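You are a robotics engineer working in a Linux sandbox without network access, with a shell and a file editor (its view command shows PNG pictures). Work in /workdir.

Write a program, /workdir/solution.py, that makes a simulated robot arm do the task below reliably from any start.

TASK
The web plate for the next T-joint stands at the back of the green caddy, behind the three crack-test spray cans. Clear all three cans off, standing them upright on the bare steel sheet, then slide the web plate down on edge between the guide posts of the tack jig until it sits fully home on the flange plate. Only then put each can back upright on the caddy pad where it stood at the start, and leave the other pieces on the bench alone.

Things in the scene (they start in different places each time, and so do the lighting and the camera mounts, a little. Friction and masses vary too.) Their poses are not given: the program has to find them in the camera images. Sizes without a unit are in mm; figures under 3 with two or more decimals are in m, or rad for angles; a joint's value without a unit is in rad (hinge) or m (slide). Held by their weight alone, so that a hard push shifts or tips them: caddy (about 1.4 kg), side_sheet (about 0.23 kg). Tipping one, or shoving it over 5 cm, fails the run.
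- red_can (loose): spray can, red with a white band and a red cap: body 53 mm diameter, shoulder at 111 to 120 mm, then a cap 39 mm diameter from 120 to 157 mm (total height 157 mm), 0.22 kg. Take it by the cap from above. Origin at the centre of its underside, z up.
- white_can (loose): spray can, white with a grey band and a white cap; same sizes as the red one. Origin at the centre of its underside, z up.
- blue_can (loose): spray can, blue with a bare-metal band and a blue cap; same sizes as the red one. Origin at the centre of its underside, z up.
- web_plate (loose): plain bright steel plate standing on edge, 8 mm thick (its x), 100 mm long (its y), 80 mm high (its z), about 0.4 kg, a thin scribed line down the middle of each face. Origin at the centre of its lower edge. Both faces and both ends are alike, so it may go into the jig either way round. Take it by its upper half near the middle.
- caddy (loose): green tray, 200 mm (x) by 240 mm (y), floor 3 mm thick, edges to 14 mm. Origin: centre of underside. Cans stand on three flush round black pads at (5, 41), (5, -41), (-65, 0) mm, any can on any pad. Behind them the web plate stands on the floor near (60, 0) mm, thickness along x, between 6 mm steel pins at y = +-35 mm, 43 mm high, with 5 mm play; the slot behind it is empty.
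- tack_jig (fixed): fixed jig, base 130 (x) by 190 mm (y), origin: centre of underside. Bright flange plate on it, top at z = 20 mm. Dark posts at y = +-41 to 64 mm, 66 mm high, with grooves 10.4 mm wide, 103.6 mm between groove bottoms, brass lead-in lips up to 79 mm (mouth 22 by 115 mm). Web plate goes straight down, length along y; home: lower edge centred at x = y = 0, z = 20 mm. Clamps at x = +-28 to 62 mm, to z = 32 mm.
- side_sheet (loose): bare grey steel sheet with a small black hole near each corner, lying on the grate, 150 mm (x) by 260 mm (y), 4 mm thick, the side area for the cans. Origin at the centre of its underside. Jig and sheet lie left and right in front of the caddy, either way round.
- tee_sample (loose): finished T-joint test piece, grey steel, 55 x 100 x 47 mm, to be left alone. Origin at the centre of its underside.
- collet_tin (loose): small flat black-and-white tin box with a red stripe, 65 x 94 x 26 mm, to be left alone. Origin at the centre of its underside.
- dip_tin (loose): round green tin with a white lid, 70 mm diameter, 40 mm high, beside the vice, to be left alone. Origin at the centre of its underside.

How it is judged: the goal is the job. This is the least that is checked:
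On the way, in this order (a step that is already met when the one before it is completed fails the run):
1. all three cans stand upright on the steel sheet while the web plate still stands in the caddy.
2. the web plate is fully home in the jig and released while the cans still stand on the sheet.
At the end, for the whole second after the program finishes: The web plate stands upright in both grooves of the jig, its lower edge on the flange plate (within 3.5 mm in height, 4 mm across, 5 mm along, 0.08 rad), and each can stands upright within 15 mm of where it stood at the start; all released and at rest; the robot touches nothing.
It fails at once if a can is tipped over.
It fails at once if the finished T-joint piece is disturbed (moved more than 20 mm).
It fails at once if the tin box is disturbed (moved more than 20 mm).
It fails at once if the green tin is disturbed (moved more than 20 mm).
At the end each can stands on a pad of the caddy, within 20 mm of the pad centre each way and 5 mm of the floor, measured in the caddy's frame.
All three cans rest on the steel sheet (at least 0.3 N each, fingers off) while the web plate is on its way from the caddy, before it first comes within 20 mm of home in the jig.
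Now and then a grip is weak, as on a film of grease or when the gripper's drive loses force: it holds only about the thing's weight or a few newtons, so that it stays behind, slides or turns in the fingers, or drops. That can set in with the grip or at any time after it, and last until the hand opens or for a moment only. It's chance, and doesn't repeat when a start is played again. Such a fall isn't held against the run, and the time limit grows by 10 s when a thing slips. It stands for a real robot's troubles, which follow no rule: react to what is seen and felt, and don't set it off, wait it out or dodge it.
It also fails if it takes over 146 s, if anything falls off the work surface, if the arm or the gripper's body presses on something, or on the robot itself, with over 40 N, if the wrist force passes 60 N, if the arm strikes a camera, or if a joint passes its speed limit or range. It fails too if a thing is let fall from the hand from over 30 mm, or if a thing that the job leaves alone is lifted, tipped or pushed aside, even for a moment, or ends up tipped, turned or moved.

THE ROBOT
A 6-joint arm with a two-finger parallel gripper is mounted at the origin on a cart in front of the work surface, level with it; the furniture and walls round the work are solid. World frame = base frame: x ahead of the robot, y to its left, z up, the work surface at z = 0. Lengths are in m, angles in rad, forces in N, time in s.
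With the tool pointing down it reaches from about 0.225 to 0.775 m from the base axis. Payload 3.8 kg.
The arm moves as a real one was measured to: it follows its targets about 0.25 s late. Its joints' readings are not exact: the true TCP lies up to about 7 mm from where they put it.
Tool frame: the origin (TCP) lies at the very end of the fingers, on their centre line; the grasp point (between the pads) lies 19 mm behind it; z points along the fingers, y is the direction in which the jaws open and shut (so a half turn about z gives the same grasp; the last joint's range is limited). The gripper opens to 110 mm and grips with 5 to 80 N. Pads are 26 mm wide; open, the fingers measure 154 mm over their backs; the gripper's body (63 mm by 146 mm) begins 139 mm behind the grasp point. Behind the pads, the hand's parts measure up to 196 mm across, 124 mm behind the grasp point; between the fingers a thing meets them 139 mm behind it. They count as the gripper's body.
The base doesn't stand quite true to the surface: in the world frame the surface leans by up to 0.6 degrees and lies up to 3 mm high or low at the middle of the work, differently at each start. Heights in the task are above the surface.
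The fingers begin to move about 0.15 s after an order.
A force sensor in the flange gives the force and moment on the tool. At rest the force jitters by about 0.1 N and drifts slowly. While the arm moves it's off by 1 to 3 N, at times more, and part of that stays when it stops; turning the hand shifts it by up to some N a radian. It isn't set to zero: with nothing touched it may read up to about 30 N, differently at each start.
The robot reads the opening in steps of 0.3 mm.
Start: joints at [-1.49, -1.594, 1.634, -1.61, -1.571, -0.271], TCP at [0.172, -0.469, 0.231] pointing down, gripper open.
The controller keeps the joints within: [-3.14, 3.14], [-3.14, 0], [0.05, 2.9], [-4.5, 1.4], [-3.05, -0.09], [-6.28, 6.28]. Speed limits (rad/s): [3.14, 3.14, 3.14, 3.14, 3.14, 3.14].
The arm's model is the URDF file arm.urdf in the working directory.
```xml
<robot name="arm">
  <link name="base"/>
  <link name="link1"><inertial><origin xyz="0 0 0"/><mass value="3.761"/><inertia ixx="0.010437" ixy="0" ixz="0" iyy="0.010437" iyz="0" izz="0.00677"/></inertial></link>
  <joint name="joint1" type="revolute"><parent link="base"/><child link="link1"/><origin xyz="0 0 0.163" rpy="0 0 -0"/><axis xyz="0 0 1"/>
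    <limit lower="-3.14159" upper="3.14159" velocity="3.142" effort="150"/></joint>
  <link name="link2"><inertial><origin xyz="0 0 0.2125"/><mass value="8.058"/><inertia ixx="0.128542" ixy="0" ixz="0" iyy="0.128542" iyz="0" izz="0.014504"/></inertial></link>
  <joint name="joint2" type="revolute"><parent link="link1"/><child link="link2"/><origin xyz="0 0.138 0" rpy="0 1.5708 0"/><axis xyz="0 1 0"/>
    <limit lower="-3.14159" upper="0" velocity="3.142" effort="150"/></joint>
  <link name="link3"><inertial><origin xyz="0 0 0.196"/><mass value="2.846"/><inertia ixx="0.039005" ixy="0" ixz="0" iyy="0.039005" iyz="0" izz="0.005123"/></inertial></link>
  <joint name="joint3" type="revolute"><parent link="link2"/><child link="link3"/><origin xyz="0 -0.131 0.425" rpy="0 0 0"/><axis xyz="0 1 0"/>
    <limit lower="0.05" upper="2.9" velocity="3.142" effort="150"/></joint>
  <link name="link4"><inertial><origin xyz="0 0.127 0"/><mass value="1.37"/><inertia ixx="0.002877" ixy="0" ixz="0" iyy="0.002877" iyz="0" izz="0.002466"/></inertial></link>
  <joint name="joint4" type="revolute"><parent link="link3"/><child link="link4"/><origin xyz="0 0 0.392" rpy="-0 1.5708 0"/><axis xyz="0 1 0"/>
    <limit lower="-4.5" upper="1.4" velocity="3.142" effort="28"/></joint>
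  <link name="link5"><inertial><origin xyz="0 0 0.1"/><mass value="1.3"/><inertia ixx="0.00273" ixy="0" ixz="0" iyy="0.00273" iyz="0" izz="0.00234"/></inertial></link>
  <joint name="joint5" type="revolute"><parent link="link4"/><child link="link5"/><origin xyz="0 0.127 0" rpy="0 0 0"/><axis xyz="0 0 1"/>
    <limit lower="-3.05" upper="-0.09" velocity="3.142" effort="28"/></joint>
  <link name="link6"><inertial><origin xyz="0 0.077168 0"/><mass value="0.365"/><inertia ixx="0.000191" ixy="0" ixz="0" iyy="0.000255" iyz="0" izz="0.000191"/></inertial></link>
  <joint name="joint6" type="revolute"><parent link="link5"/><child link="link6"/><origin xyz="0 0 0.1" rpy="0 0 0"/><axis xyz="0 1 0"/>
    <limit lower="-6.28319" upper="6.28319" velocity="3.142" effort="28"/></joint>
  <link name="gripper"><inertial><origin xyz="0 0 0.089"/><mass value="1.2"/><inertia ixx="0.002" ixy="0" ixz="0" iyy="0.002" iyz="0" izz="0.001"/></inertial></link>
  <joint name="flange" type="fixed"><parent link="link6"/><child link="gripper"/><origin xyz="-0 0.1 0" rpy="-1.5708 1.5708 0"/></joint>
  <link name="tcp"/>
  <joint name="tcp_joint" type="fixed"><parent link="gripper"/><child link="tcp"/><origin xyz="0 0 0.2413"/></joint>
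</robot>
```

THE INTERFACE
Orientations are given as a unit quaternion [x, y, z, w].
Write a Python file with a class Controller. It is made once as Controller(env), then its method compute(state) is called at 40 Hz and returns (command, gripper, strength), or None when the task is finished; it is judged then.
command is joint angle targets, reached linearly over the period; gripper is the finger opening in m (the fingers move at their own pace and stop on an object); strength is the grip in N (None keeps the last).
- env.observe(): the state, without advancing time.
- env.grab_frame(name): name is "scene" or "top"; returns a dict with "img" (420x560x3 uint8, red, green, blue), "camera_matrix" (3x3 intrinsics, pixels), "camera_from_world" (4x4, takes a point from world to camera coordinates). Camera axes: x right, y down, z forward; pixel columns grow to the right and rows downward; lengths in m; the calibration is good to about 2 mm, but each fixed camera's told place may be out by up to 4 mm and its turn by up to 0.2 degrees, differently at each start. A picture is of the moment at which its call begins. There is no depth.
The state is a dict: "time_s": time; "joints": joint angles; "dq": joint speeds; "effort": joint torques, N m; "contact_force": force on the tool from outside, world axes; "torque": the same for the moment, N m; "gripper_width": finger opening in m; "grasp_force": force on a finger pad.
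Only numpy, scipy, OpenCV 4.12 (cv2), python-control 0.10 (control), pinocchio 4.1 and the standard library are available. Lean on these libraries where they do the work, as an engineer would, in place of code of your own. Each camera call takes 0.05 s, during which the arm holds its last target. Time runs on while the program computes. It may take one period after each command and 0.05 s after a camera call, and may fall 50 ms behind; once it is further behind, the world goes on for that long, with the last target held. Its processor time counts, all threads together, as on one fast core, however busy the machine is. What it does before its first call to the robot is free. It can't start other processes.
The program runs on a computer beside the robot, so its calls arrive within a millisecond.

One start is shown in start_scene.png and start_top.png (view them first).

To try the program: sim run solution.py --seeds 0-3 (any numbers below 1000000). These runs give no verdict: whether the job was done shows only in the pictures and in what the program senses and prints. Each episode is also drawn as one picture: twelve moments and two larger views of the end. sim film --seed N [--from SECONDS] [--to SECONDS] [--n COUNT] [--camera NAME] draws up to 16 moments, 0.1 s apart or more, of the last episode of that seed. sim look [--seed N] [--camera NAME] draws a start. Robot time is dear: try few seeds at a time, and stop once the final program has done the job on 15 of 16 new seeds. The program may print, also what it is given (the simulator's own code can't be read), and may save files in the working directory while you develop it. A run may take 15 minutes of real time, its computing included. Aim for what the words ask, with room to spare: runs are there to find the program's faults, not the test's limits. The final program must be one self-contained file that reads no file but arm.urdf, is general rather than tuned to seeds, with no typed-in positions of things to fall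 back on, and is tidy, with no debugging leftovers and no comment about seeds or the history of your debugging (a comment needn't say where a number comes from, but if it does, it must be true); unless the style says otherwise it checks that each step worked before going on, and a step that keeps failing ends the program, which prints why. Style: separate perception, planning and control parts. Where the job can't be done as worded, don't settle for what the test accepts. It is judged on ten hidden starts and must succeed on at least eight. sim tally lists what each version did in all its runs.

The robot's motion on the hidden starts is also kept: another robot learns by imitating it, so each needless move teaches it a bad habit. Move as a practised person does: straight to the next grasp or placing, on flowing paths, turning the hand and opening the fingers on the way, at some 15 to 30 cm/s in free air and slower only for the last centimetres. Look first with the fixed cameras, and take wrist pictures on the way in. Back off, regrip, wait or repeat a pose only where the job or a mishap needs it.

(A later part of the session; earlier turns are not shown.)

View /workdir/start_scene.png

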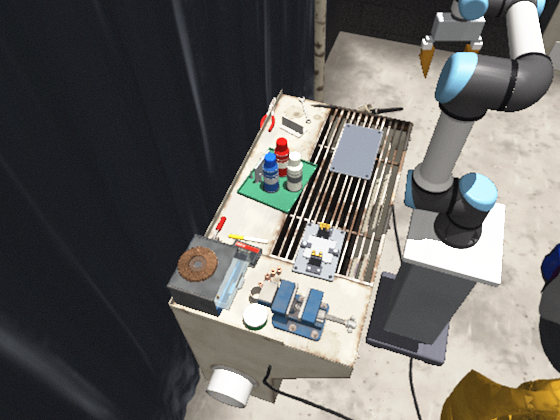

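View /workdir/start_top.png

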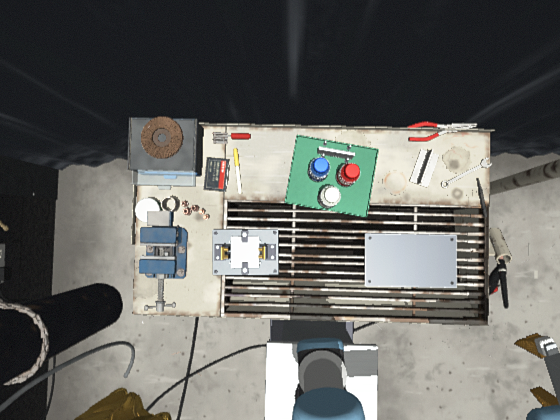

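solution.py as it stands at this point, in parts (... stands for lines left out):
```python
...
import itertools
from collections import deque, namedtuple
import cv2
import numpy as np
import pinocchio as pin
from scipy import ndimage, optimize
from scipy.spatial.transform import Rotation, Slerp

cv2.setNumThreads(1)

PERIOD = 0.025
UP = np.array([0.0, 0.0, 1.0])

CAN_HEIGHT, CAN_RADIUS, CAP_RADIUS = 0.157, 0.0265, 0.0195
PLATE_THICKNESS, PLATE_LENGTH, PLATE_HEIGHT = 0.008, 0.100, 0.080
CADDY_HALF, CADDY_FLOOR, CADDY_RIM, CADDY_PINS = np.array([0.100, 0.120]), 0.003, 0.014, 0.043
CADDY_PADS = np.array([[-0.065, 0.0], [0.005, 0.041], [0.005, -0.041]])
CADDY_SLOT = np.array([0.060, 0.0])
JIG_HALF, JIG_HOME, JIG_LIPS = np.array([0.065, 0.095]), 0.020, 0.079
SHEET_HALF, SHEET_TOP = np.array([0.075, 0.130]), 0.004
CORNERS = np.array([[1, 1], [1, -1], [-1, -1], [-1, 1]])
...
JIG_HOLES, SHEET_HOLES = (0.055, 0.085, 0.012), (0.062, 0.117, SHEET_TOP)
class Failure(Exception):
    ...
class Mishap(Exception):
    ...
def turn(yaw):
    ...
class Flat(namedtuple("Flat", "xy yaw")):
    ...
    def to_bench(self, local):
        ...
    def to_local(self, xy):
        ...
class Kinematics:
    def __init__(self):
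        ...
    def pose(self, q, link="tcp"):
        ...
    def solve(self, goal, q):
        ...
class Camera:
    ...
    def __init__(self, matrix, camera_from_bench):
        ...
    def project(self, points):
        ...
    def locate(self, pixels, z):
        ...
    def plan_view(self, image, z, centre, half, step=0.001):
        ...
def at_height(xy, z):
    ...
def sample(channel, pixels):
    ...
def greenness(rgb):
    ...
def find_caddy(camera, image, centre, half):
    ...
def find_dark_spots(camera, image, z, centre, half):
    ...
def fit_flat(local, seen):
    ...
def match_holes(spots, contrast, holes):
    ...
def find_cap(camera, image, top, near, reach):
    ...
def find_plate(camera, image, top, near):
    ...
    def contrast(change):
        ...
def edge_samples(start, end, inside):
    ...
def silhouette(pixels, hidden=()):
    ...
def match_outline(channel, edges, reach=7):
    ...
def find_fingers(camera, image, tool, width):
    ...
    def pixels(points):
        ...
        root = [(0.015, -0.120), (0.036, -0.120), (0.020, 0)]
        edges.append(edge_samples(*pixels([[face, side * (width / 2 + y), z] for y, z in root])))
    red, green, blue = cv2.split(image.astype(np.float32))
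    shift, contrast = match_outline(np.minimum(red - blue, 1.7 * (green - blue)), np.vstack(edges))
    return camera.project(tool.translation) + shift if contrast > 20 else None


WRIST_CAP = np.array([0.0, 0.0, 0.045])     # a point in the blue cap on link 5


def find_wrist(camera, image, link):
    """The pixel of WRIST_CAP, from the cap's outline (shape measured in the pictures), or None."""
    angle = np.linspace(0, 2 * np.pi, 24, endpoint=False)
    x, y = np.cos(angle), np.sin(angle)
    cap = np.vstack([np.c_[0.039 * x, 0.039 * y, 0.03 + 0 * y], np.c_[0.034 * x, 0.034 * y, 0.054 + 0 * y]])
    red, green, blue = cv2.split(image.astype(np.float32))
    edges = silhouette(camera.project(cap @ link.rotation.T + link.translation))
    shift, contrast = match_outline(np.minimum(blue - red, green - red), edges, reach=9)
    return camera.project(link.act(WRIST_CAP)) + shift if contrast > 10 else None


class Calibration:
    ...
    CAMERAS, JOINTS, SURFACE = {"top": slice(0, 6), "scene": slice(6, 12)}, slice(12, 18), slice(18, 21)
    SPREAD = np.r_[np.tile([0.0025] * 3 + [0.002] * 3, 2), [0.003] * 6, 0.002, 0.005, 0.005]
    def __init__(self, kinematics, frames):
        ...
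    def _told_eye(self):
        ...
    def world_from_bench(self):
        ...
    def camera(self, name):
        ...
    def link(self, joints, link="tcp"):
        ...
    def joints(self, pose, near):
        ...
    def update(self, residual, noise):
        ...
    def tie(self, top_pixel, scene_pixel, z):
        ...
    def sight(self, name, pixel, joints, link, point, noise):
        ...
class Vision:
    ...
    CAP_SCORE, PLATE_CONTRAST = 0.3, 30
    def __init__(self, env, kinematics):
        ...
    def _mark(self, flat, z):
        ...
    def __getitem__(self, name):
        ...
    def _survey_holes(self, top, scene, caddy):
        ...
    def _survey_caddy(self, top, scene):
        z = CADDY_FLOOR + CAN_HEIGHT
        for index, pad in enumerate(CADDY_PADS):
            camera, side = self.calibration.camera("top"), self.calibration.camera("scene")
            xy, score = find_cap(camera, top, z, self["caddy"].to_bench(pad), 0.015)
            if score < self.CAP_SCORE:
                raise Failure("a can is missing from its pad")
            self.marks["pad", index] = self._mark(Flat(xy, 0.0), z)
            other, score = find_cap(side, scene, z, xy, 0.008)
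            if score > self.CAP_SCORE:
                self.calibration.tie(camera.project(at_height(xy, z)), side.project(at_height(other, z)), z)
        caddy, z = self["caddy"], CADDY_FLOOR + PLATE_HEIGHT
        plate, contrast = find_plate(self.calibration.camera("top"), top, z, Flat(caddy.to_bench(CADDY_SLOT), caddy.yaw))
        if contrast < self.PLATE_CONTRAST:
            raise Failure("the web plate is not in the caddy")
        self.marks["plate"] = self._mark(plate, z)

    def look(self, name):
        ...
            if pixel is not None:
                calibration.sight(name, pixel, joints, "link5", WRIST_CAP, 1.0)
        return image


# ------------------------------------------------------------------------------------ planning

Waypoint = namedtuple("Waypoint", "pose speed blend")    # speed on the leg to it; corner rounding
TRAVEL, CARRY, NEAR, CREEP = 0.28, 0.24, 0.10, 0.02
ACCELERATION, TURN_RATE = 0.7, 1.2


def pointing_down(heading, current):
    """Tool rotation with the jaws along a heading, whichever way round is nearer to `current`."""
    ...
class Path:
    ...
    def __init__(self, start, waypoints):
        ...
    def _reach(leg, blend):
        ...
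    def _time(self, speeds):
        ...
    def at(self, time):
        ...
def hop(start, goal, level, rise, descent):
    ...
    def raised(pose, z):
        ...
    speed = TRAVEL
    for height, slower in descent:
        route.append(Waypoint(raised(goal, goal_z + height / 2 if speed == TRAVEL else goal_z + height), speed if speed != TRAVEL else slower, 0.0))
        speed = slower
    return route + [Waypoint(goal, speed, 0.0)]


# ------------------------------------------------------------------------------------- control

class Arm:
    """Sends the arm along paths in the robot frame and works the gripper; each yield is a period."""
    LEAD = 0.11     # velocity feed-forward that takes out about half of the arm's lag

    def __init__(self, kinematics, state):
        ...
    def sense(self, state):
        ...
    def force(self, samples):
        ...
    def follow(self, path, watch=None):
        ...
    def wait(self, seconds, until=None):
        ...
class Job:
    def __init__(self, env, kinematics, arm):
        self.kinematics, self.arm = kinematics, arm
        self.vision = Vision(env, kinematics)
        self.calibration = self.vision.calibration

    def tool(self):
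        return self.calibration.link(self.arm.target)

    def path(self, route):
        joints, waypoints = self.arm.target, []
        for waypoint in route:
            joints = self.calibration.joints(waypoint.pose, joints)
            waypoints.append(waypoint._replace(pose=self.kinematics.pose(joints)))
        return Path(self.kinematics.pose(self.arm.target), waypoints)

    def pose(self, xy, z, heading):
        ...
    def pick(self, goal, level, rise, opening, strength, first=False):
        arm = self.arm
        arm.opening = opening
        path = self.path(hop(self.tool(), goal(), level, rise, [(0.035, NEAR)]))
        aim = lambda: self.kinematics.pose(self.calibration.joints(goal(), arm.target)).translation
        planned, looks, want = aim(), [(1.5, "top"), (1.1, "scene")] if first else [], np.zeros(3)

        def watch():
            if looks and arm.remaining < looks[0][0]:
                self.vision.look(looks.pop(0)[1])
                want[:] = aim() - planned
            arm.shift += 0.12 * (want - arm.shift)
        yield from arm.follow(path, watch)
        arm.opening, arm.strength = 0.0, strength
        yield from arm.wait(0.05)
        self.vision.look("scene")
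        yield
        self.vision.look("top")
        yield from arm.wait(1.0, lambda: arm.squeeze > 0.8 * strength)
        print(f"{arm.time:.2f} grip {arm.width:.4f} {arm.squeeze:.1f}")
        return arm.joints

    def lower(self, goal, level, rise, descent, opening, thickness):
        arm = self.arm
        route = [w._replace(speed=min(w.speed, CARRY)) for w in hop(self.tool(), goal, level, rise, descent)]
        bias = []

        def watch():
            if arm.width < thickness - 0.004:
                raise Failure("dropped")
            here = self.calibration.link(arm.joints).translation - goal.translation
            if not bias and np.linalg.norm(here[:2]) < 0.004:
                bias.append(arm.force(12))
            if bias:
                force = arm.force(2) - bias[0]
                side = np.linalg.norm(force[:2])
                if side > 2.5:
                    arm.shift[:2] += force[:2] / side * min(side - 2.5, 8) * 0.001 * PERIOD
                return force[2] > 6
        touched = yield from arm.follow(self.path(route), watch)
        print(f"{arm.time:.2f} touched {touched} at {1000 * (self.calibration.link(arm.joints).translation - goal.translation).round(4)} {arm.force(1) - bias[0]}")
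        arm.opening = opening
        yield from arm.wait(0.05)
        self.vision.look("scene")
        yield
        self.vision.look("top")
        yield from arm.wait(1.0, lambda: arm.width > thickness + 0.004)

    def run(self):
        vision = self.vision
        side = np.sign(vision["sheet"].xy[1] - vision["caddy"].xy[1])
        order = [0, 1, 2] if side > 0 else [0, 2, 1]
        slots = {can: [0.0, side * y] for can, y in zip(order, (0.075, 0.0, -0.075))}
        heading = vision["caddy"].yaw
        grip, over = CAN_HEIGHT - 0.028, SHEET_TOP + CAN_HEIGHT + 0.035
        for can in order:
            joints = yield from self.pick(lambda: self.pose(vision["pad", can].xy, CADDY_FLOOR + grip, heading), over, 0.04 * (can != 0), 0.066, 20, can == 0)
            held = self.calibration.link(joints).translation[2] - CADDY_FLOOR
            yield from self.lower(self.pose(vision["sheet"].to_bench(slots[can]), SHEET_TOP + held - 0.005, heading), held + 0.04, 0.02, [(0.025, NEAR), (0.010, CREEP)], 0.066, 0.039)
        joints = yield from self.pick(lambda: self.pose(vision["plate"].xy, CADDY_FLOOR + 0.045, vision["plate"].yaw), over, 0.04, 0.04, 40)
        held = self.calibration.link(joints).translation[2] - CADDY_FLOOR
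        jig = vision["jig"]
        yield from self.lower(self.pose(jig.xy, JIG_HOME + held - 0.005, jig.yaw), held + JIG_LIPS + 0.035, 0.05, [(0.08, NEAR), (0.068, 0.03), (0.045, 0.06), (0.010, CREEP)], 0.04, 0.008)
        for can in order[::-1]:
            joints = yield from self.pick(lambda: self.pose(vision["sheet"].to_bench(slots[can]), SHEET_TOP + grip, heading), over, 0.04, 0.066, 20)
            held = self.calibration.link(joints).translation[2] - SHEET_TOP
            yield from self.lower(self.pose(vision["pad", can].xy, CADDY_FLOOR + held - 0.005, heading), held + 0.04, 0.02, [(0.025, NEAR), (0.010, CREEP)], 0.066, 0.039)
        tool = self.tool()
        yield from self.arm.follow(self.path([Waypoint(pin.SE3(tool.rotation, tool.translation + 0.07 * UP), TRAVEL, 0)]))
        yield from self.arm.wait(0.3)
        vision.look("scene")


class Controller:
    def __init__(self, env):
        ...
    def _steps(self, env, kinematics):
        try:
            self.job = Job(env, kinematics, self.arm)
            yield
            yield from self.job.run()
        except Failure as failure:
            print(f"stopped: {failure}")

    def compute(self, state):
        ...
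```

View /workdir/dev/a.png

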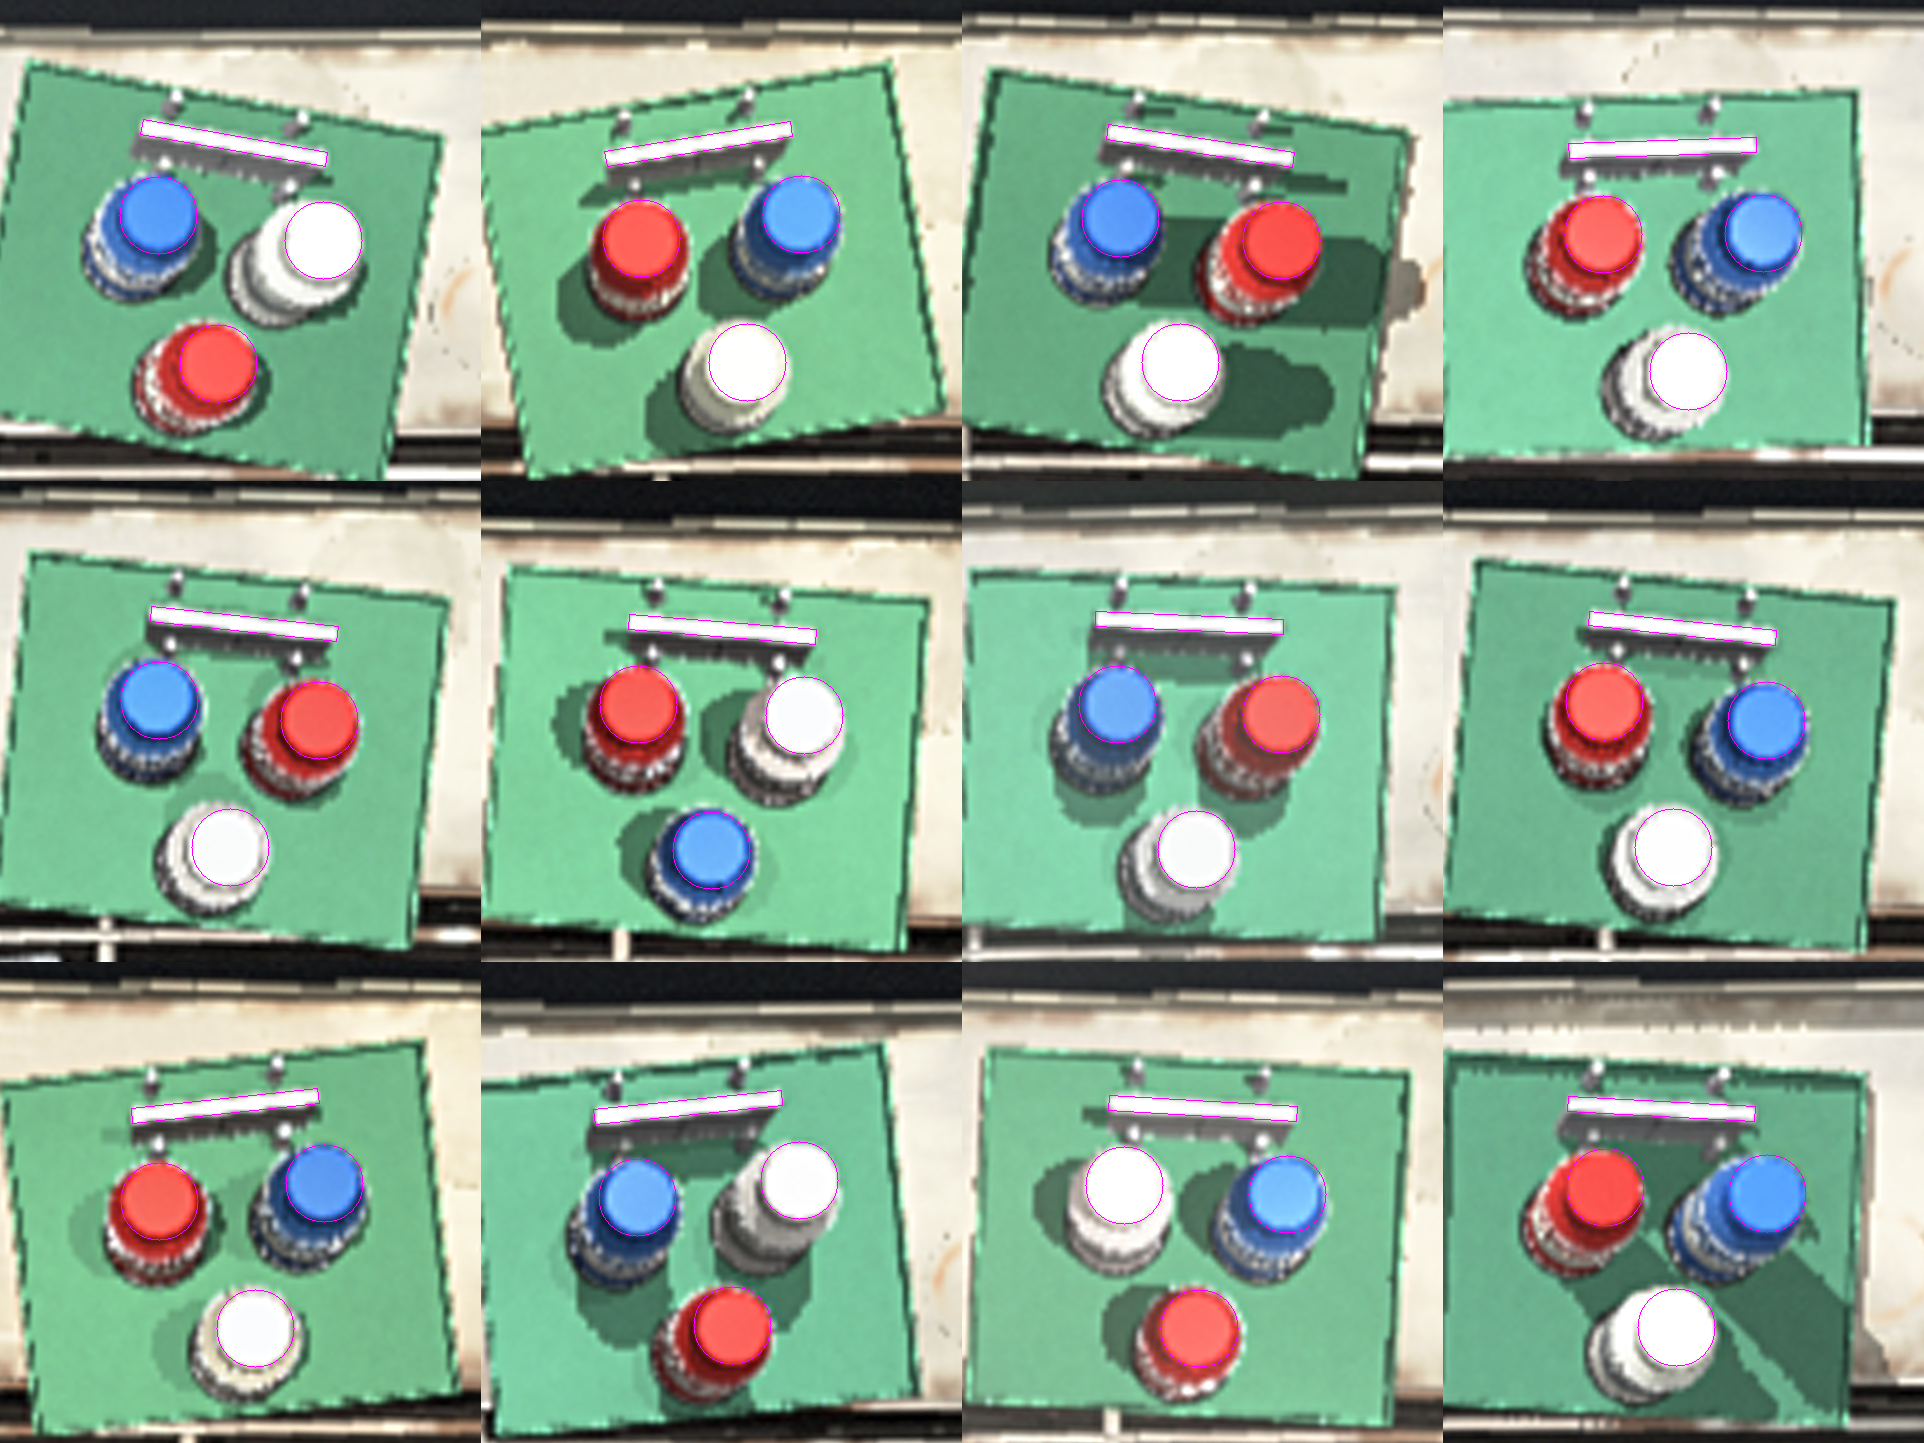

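```bash
cd /workdir; python - <<'E'
s=open('solution.py').read()
s=s.replace("WRIST_CAP = np.array([0.0, 0.0, 0.045])","WRIST_CAP = np.array([0.0, -0.045, 0.1])")
s=s.replace("""    x, y = np.cos(angle), np.sin(angle)
    cap = np.vstack([np.c_[0.039 * x, 0.039 * y, 0.03 + 0 * y], np.c_[0.034 * x, 0.034 * y, 0.054 + 0 * y]])
""","""    x, z = np.cos(angle), np.sin(angle)
    cap = WRIST_CAP + np.vstack([np.c_[0.039 * x, 0.016 + 0.01 * z, 0.039 * z], np.c_[0.034 * x, 0 * x - 0.007, 0.034 * z]])
""")
s=s.replace("        z = CADDY_FLOOR + CAN_HEIGHT\n","        z = CADDY_FLOOR + CAP_RIM\n")
s=s.replace("PLATE_THICKNESS, PLATE_LENGTH, PLATE_HEIGHT =","CAP_RIM = 0.155     # height at which the cap's rounded edge shows in the pictures\nPLATE_THICKNESS, PLATE_LENGTH, PLATE_HEIGHT =")
open('solution.py','w').write(s)
E
cat > dev/tail.py <<'E'

import pickle as _p, traceback as _tb
_C=Controller
class _Env:
    def __init__(s,e): s.e=e;s.frames=[]
    def observe(s): return s.e.observe()
    def grab_frame(s,n):
        st=s.e.observe();f=s.e.grab_frame(n);s.frames.append((n,st,f));return f
class Controller(_C):
    def __init__(s,env):
        s.e=_Env(env);s.log=[];super().__init__(s.e)
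    def compute(s,st):
        try: r=super().compute(st)
        except Exception: _tb.print_exc();r=None
        c=s.job.calibration.errors.copy() if hasattr(s,'job') else None
        s.log.append((st,None if r is None else (np.array(r[0]),r[1],r[2]),c))
        if r is None: s.dump()
        return r
    def dump(s):
        e=np.linalg.inv(s.e.frames[0][2]['camera_from_world'])[:3,3];tag='%d_%d'%(e[0]*1e4,e[1]*1e4)
        _p.dump((s.log,s.e.frames),open(f'dev/log_{tag}.pkl','wb'));print('log',tag)
E
cat > dev/go.sh <<'E'
cd /workdir; cat solution.py $2 dev/tail.py > dev/run.py; sim run dev/run.py --seeds $1
E
cat > dev/pl.py <<'E'
import sys,pickle,numpy as np
sys.path.insert(0,'.')
import solution as S
import matplotlib; matplotlib.use('Agg'); import matplotlib.pyplot as plt
log,fr=pickle.load(open(f'dev/log_{sys.argv[1]}.pkl','rb'));log=[l for l in log if l[1] is not None];K=S.Kinematics()
if len(sys.argv)>2: log=[l for l in log if float(sys.argv[2])<l[0]['time_s']<float(sys.argv[3])]
t=np.array([l[0]['time_s'] for l in log]);fig,ax=plt.subplots(6,figsize=(18,14),sharex=True)
pc=np.array([K.pose(l[1][0]).translation for l in log]);pm=np.array([K.pose(l[0]['joints']).translation for l in log])
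ax[0].plot(t,pc[:,2],'--');ax[0].plot(t,pm[:,2]);ax[1].plot(t,np.linalg.norm(np.gradient(pm,t,axis=0),axis=1));ax[1].plot(t,np.linalg.norm(np.gradient(pm,t,axis=0)[:,:2],axis=1))
F=np.array([l[0]['contact_force'] for l in log]);ax[2].plot(t,F-np.median(F,0));ax[3].plot(t,[l[0]['torque'] for l in log]);ax[4].plot(t,[(l[1][1],l[0]['gripper_width']) for l in log]);ax[5].plot(t,[l[0]['grasp_force'] for l in log])
for a in ax:a.grid()
plt.tight_layout();plt.savefig('dev/b.png')
E
sh dev/go.sh 0
```

```text
seed 0: ran (48.31 s, 0.13 s of it while the program computed)
  peaks (forces smoothed over 0.04 s; joint_speed as a share of its limit): {'wrist_N': 26.93, 'joint_speed': 0.28}
  printed:
    3.83 grip 0.0365 20.0
    6.61 touched True at [0.2 0.1 5.9] [ 0.94828729 -0.03370964 11.73616891]
    9.96 grip 0.0365 20.0
    12.58 touched True at [ 0.2 -0.   5.5] [ 1.32197439 -0.05656951 12.08894904]
    15.91 grip 0.0365 20.0
    18.51 touched True at [ 0.1 -0.   5.4] [ 0.97316549 -1.07864039 12.8658191 ]
    22.43 grip 0.0061 40.1
    27.46 touched True at [-0.1  0.1  3. ] [-1.49888598  3.28193663 17.03881726]
    30.91 grip 0.0365 20.0
    33.56 touched True at [-0.1 -0.   4.3] [-2.97777339  0.31684087 12.88972974]
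    36.88 grip 0.0365 20.0
    39.56 touched True at [-0.1 -0.   4.3] [-2.66251166  0.05868279 12.55175048]
    42.91 grip 0.0365 20.0
    45.81 touched True at [ 0.1 -0.1  3.5] [-3.42370981  0.86116676 15.3331965 ]
    log 4918_1195
seed 0 drawn, picture: /workdir/pics/film_14_0.png
1 run
```

```bash
cd /workdir; python dev/pl.py 4918_1195
```

View /workdir/pics/film_14_0.png

View /workdir/dev/b.png

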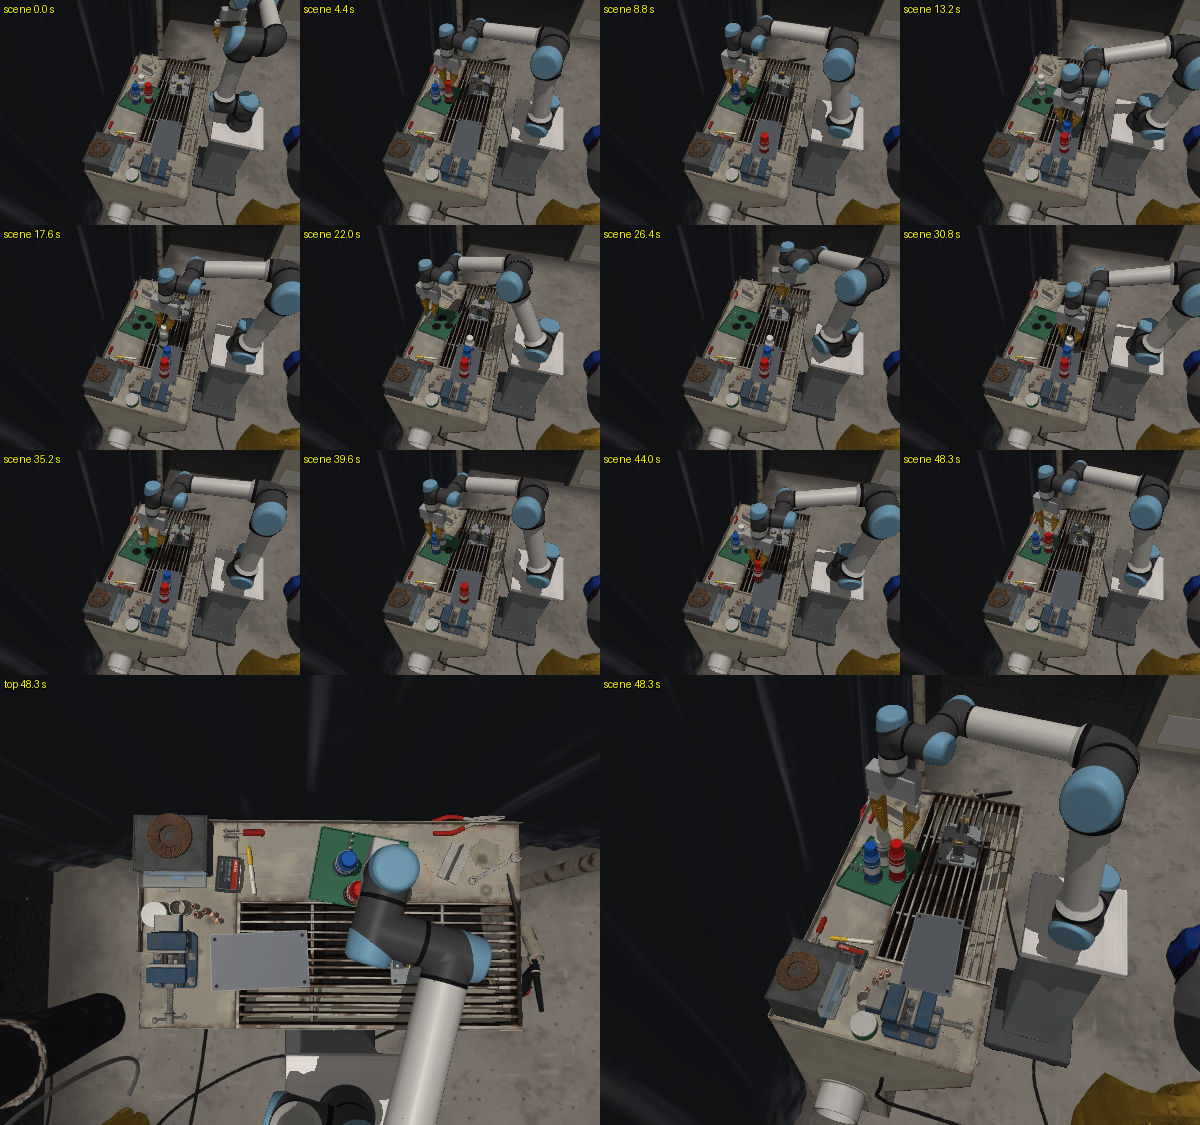

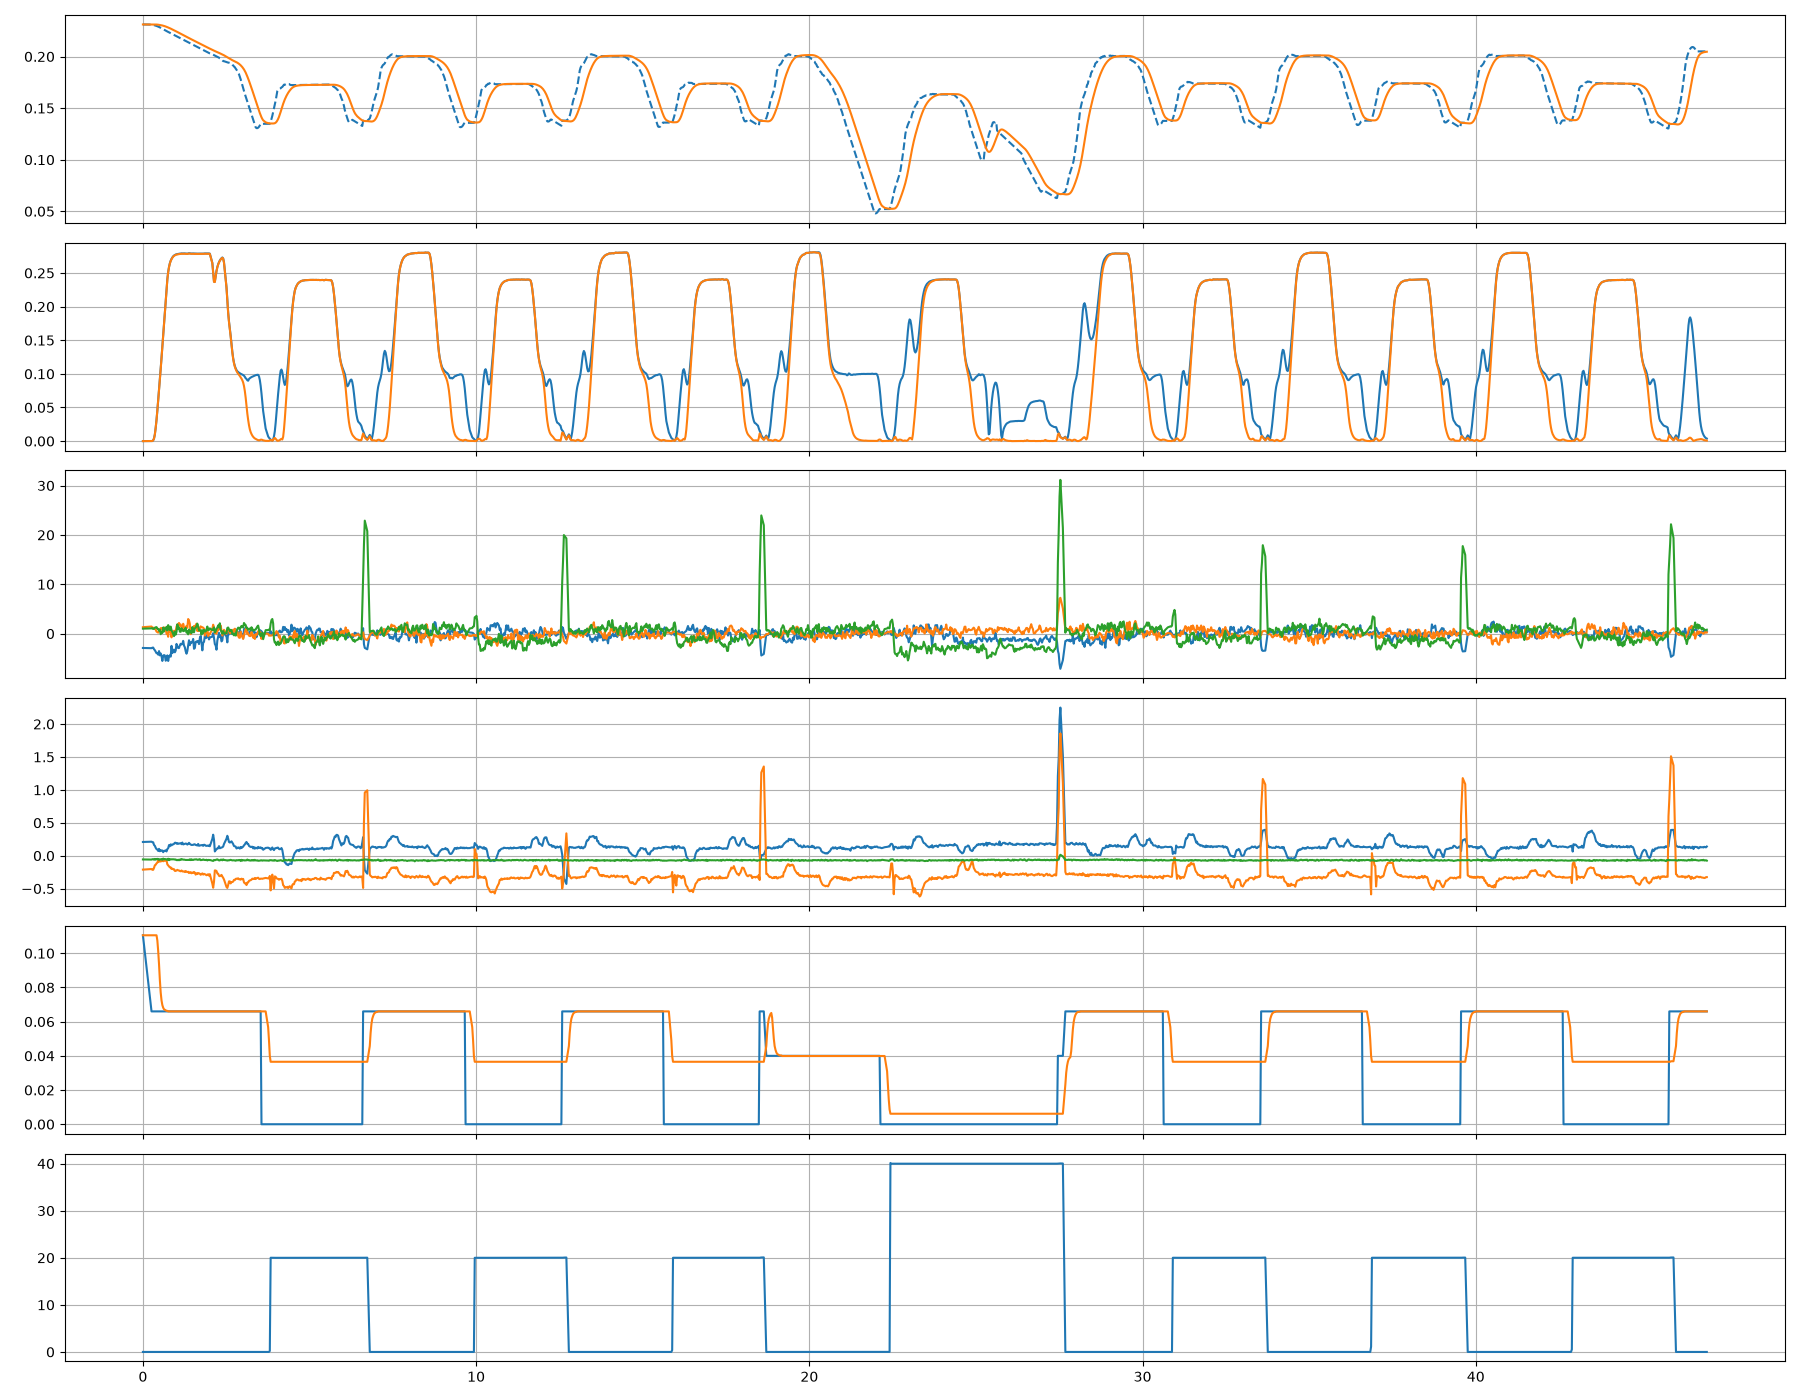

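```bash
cd /workdir; python - <<'E'
s=open('solution.py').read()
a=s.index("Waypoint = namedtuple");b=s.index("# ------------------------------------------------------------------------------------- control")
s=s[:a]+'''Waypoint = namedtuple("Waypoint", "pose before after", defaults=(0.0, 0.0))    # lengths rounded off at the corner
TRAVEL, CARRY, NEAR, CREEP = 0.28, 0.24, 0.10, 0.015
ACCELERATION, TURN_RATE = 0.7, 1.2


def pointing_down(heading, current):
    """Tool rotation with the jaws along a heading, whichever way round is nearer to `current`."""
    jaws = np.array([np.cos(heading), np.sin(heading), 0.0])
    jaws *= 1 if jaws @ current[:, 1] >= 0 else -1
    return np.c_[np.cross(jaws, -UP), jaws, -UP]


def at_level(pose, z):
    return pin.SE3(pose.rotation, np.r_[pose.translation[:2], z])


def hop(start, goal, level, rise, drop):
    """Waypoints up from `start`, across at `level` or higher, and down to `goal`.

    The first `rise` and the last `drop` are straight; the rest of each upright leg is rounded off.
    """
    route = []
    if rise > 0:
        bend = max(level - start.translation[2] - rise, 0.015)
        route.append(Waypoint(at_level(start, start.translation[2] + rise + bend), bend, min(3 * bend, 0.1)))
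    bend = max(level - goal.translation[2] - drop, 0.015)
    return route + [Waypoint(at_level(goal, goal.translation[2] + drop + bend), min(3 * bend, 0.1), bend), Waypoint(goal)]


class Path:
    """Waypoints joined by straight legs and rounded corners, timed from rest to rest.

    zones: (distance from the end, speed) pairs; each speed holds from there on, until the next.
    """

    def __init__(self, start, waypoints, speed, zones=()):
        poses = [start] + [w.pose for w in waypoints]
        knots = np.c_[[p.translation for p in poses], np.arange(len(poses))]     # x, y, z, leg number
        legs = np.diff(knots, axis=0)
        cuts = np.array([[0.0] + [w.after for w in waypoints[:-1]], [w.before for w in waypoints]]).T
        cuts /= np.maximum(np.linalg.norm(legs[:, :3], axis=1), cuts.sum(axis=1) + 1e-6)[:, None]
        t = np.linspace(0, 1, 40)[:, None]
        corners = [knots[i] - (1 - t) ** 2 * cuts[i - 1, 1] * legs[i - 1] + t ** 2 * cuts[i, 0] * legs[i] for i in range(1, len(legs))]
        curve = np.vstack([knots[0], *corners, knots[-1]])
        arc = np.r_[0, np.cumsum(np.linalg.norm(np.diff(curve[:, :3], axis=0), axis=1) + 1e-9)]
        self.arc = np.linspace(0, arc[-1], max(int(arc[-1] / 0.001), 8))
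        self.points = np.array([np.interp(self.arc, arc, column) for column in curve.T]).T
        self.rotations = Slerp(knots[:, 3], Rotation.from_matrix([p.rotation for p in poses]))
        limit = np.full(len(self.arc), speed)
        for distance, slower in zones:
            limit[self.arc >= arc[-1] - distance] = slower
        self._time(limit)

    def _time(self, limit):
        step = self.arc[1]
        heading = np.gradient(self.points[:, :3], step, axis=0)
        bend = np.linalg.norm(ndimage.gaussian_filter1d(heading, 3, axis=0, order=1, mode="nearest"), axis=1) / step
        angles = np.linalg.norm(self.rotations.rotvecs, axis=1)
        turning = np.gradient(np.interp(self.points[:, 3], self.rotations.times, np.r_[0, np.cumsum(angles)]), step)
        square = np.minimum.reduce([limit ** 2, ACCELERATION / (bend + 1e-6), (TURN_RATE / (turning + 1e-6)) ** 2])
        square[[0, -1]] = 0
        ramp = 2 * ACCELERATION * self.arc
        square = np.minimum(np.minimum.accumulate(square - ramp) + ramp, np.minimum.accumulate((square + ramp)[::-1])[::-1] - ramp)
        self.speed = np.sqrt(np.maximum(square, 0))
        self.times = np.r_[0, np.cumsum(2 * step / (self.speed[1:] + self.speed[:-1]))]
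        self.duration = self.times[-1]

    def at(self, time):
        """Pose and velocity at a time."""
        i = min(np.searchsorted(self.times, time, side="right"), len(self.times) - 1)
        time = min(time, self.duration)
        speed, chord = np.interp(time, self.times, self.speed), self.points[i] - self.points[i - 1]
        point = self.points[i - 1] + chord * (time - self.times[i - 1]) * (self.speed[i - 1] + speed) / 2 / self.arc[1]
        rotation = self.rotations(np.clip(point[3], 0, self.rotations.times[-1])).as_matrix()
        return pin.SE3(rotation, point[:3]), speed * chord[:3] / self.arc[1]


'''+s[b:]
s=s.replace("def path(self, route):","def path(self, route, speed, zones=()):").replace("self.arm.target), waypoints)","self.arm.target), waypoints, speed, zones)")
s=s.replace("""        arm.opening = opening
        path = self.path(hop(self.tool(), goal(), level, rise, [(0.035, NEAR)]))""","""        path = self.path(hop(self.tool(), goal(), level, rise, 0.04), TRAVEL, [(0.03, NEAR)])""")
s=s.replace("            arm.shift += 0.12","            if arm.remaining < 1.5:\n                arm.opening = opening\n            arm.shift += 0.12")
s=s.replace("        route = [w._replace(speed=min(w.speed, CARRY)) for w in hop(self.tool(), goal, level, rise, descent)]\n","        route = hop(self.tool(), goal, level, rise, descent[0][0])\n")
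s=s.replace("self.path(route), watch","self.path(route, CARRY, descent), watch").replace("force[2] > 6","force[2] > 4.5")
s=s.replace("(0.010, CREEP)","(0.009, CREEP)").replace("(0.068, 0.03), (0.045, 0.06)","(0.07, 0.035), (0.048, 0.06)")
s=s.replace("0.07 * UP), TRAVEL, 0)]))","0.07 * UP))], TRAVEL))")
s=s.replace("""            print(f"stopped: {failure}")""","""            print(f"stopped: {failure} {self.arm.time}")
            self.arm.target = self.arm.joints
            for _ in range(4):
                yield from self.arm.wait(0.4)
                self.job.vision.look("scene")
            self.job.vision.look("top")""")
open('solution.py','w').write(s)
E
sh dev/go.sh 1-6
```

```text
seed 1: ran (44.74 s, 0.07 s of it while the program computed)
  peaks (forces smoothed over 0.04 s; joint_speed as a share of its limit): {'wrist_N': 19.14, 'joint_speed': 0.24}
  printed:
    3.72 grip 0.0365 20.0
    6.42 touched True at [ 0.2 -0.1  5.9] [ 1.70892933  0.91974703 10.58068543]
    9.52 grip 0.0365 20.0
    12.02 touched True at [0.1 0.1 6.2] [2.70039023 0.38685752 9.89038028]
    15.12 grip 0.0365 20.0
    17.64 touched True at [0.1 0.1 6. ] [ 1.23737724  1.3267841  10.84982167]
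    20.82 grip 0.0061 40.2
    24.72 touched True at [ 0.4 -0.1  4.7] [ 0.30141527 -1.01450204 12.1240526 ]
    27.87 grip 0.0365 20.0
    30.54 touched True at [ 0.  -0.   3.8] [-3.07010529 -0.88800922 11.16279029]
    33.64 grip 0.0365 20.0
    36.29 touched True at [-0.1  0.   3.6] [-2.66492444  0.20142746  9.82623253]
    39.39 grip 0.0365 20.0
    42.24 touched True at [ 0.  -0.   3.3] [-2.56252611 -0.43301645 10.01862161]
    log 5050_1163
seed 2: ran (41.13 s)
  peaks (forces smoothed over 0.04 s; joint_speed as a share of its limit): {'wrist_N': 21.35, 'joint_speed': 0.28}
  printed:
    3.45 grip 0.0365 20.0
    6.00 touched True at [ 0.1 -0.1  3.6] [1.10005725 0.85180697 9.80389195]
    8.78 grip 0.0365 20.0
    11.05 touched True at [ 0.1 -0.   3.7] [1.42786129 1.79556529 9.39073758]
    13.88 grip 0.0365 20.0
    16.20 touched True at [ 0.3 -0.1  3.4] [ 2.14574695  1.3126805  10.65887201]
    19.05 grip 0.0061 40.2
    23.23 touched True at [ 0.  -0.1  4.2] [-1.07121746 -3.40629282 14.21048011]
    26.38 grip 0.0365 20.0
    28.50 touched True at [-0.2 -0.1  6.4] [-2.54198193 -0.96421653 11.53941809]
    31.30 grip 0.0365 20.0
    33.42 touched True at [-0.1 -0.1  6.1] [-2.74554017 -0.90733916 10.87020204]
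    36.20 grip 0.0365 20.0
    38.62 touched True at [ 0.1 -0.2  5.8] [-2.61124326 -1.13697072 12.2601982 ]
    log 4759_995
seed 3: ran (40.9 s)
  peaks (forces smoothed over 0.04 s; joint_speed as a share of its limit): {'wrist_N': 17.24, 'joint_speed': 0.25}
  printed:
    3.35 grip 0.0365 20.0
    5.85 touched True at [ 0.2 -0.1  3.4] [1.2758537  1.75301159 9.55912911]
    8.65 grip 0.0368 20.0
    11.03 touched True at [ 0.1 -0.   2.5] [1.97440284 0.80740535 8.96577641]
    13.82 grip 0.0368 20.0
    16.18 touched True at [ 0.2 -0.1  2.5] [1.92623143 0.46066776 9.65518049]
    19.02 grip 0.0061 40.1
    23.25 touched True at [ 0.6 -0.1  1.9] [ 0.35847268 -1.11875727 12.98545659]
    26.30 grip 0.0365 20.0
    28.38 touched True at [-0.1 -0.1  7. ] [-3.07332045 -0.87427548 12.4898207 ]
    31.15 grip 0.0365 20.0
    33.25 touched True at [-0.2 -0.1  6.8] [-2.94096126 -0.54538703 10.9883188 ]
    36.05 grip 0.0365 20.0
    38.40 touched True at [ 0.1 -0.2  5.8] [-2.97109308 -0.78300417 11.9902993 ]
    log 4802_1045
seed 4: ran (41.34 s, 0.07 s of it while the program computed)
  peaks (forces smoothed over 0.04 s; joint_speed as a share of its limit): {'wrist_N': 18.81, 'joint_speed': 0.28}
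  printed:
    3.64 grip 0.0368 20.0
    6.04 touched True at [ 0.2 -0.   5.6] [ 1.47302938 -0.58903953  8.46630463]
    8.87 grip 0.0365 20.0
    11.09 touched True at [ 0.1 -0.   5.3] [ 2.08085697 -0.64328751  8.86204741]
    13.89 grip 0.0365 20.0
    16.09 touched True at [ 0.2 -0.   5.1] [ 0.694711   -0.66543832  9.20905209]
    18.97 grip 0.0061 40.1
    23.07 touched True at [-0.2  0.2  4.4] [-0.26362734  2.37675247 11.30281246]
    26.24 grip 0.0365 20.0
    28.47 touched True at [-0.   0.   4.6] [-2.70327883  0.74411758 10.12014277]
    31.27 grip 0.0365 20.0
    33.54 touched True at [-0.1 -0.   4.4] [-1.07464344  0.09275677  9.52646294]
    36.37 grip 0.0365 20.0
    38.84 touched True at [ 0.  -0.   4.4] [-3.42709103  1.16604298 11.68019416]
    log 5035_1164
seed 5: ran (42.33 s, 0.05 s of it while the program computed)
  peaks (forces smoothed over 0.04 s; joint_speed as a share of its limit): {'wrist_N': 16.27, 'joint_speed': 0.27}
  printed:
    3.67 grip 0.0365 20.0
    6.03 touched True at [0.2 0.  6.7] [0.39132491 0.52709394 9.06871485]
    8.90 grip 0.0365 20.0
    11.20 touched True at [0.3 0.  5.3] [ 2.00227701 -1.10720824  9.85396759]
    14.05 grip 0.0365 20.0
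    16.30 touched True at [ 0.2 -0.   5.6] [ 1.52960997 -0.64294153 10.26447094]
    19.25 grip 0.0061 40.2
    23.60 touched True at [-0.4  0.   1.5] [-4.51886999  2.30291251 12.13945393]
    26.77 grip 0.0365 20.0
    29.10 touched True at [-0.1  0.   4.1] [-2.9574984   0.48939531  9.87436583]
    31.98 grip 0.0365 20.0
    34.35 touched True at [-0. -0.  4.] [-3.03235308  1.01703856  9.58387139]
    37.23 grip 0.0365 20.0
    39.83 touched True at [ 0.1 -0.1  2.6] [-0.47302045  0.62957838  8.06891844]
    log 4696_1028
seed 6: ran (42.13 s)
  peaks (forces smoothed over 0.04 s; joint_speed as a share of its limit): {'wrist_N': 19.61, 'joint_speed': 0.26}
  printed:
    3.45 grip 0.0365 20.0
    5.92 touched True at [ 0.2 -0.   6.1] [ 0.79668563  1.22519664 11.01085157]
    8.82 grip 0.0365 20.0
    11.07 touched True at [0.1 0.  6.2] [ 1.57183125  0.74978724 10.41767962]
    13.97 grip 0.0365 20.0
    16.25 touched True at [ 0.2 -0.   6.1] [ 1.10225972  1.16008282 11.11062319]
    19.20 grip 0.0061 40.2
    23.25 touched True at [ 0.6 -0.1  5.9] [ 0.92360287 -2.17559131  9.83228084]
    26.35 grip 0.0365 20.0
    28.77 touched True at [ 0.  -0.1  3.7] [-3.02498815 -0.85745028 10.0544015 ]
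    31.68 grip 0.0365 20.0
    34.08 touched True at [-0.1 -0.   3.6] [-1.60633364 -1.15778548  9.13241427]
    36.98 grip 0.0365 20.0
    39.62 touched True at [ 0.1 -0.1  3.3] [-1.29008206 -2.72076572  9.29111295]
    log 4878_930
seed 1 drawn, picture: /workdir/pics/film_20_1.png
seed 2 drawn, picture: /workdir/pics/film_20_2.png
seed 3 drawn, picture: /workdir/pics/film_20_3.png
seed 4 drawn, picture: /workdir/pics/film_20_4.png
seed 5 drawn, picture: /workdir/pics/film_20_5.png
seed 6 drawn, picture: /workdir/pics/film_20_6.png
6 run
```

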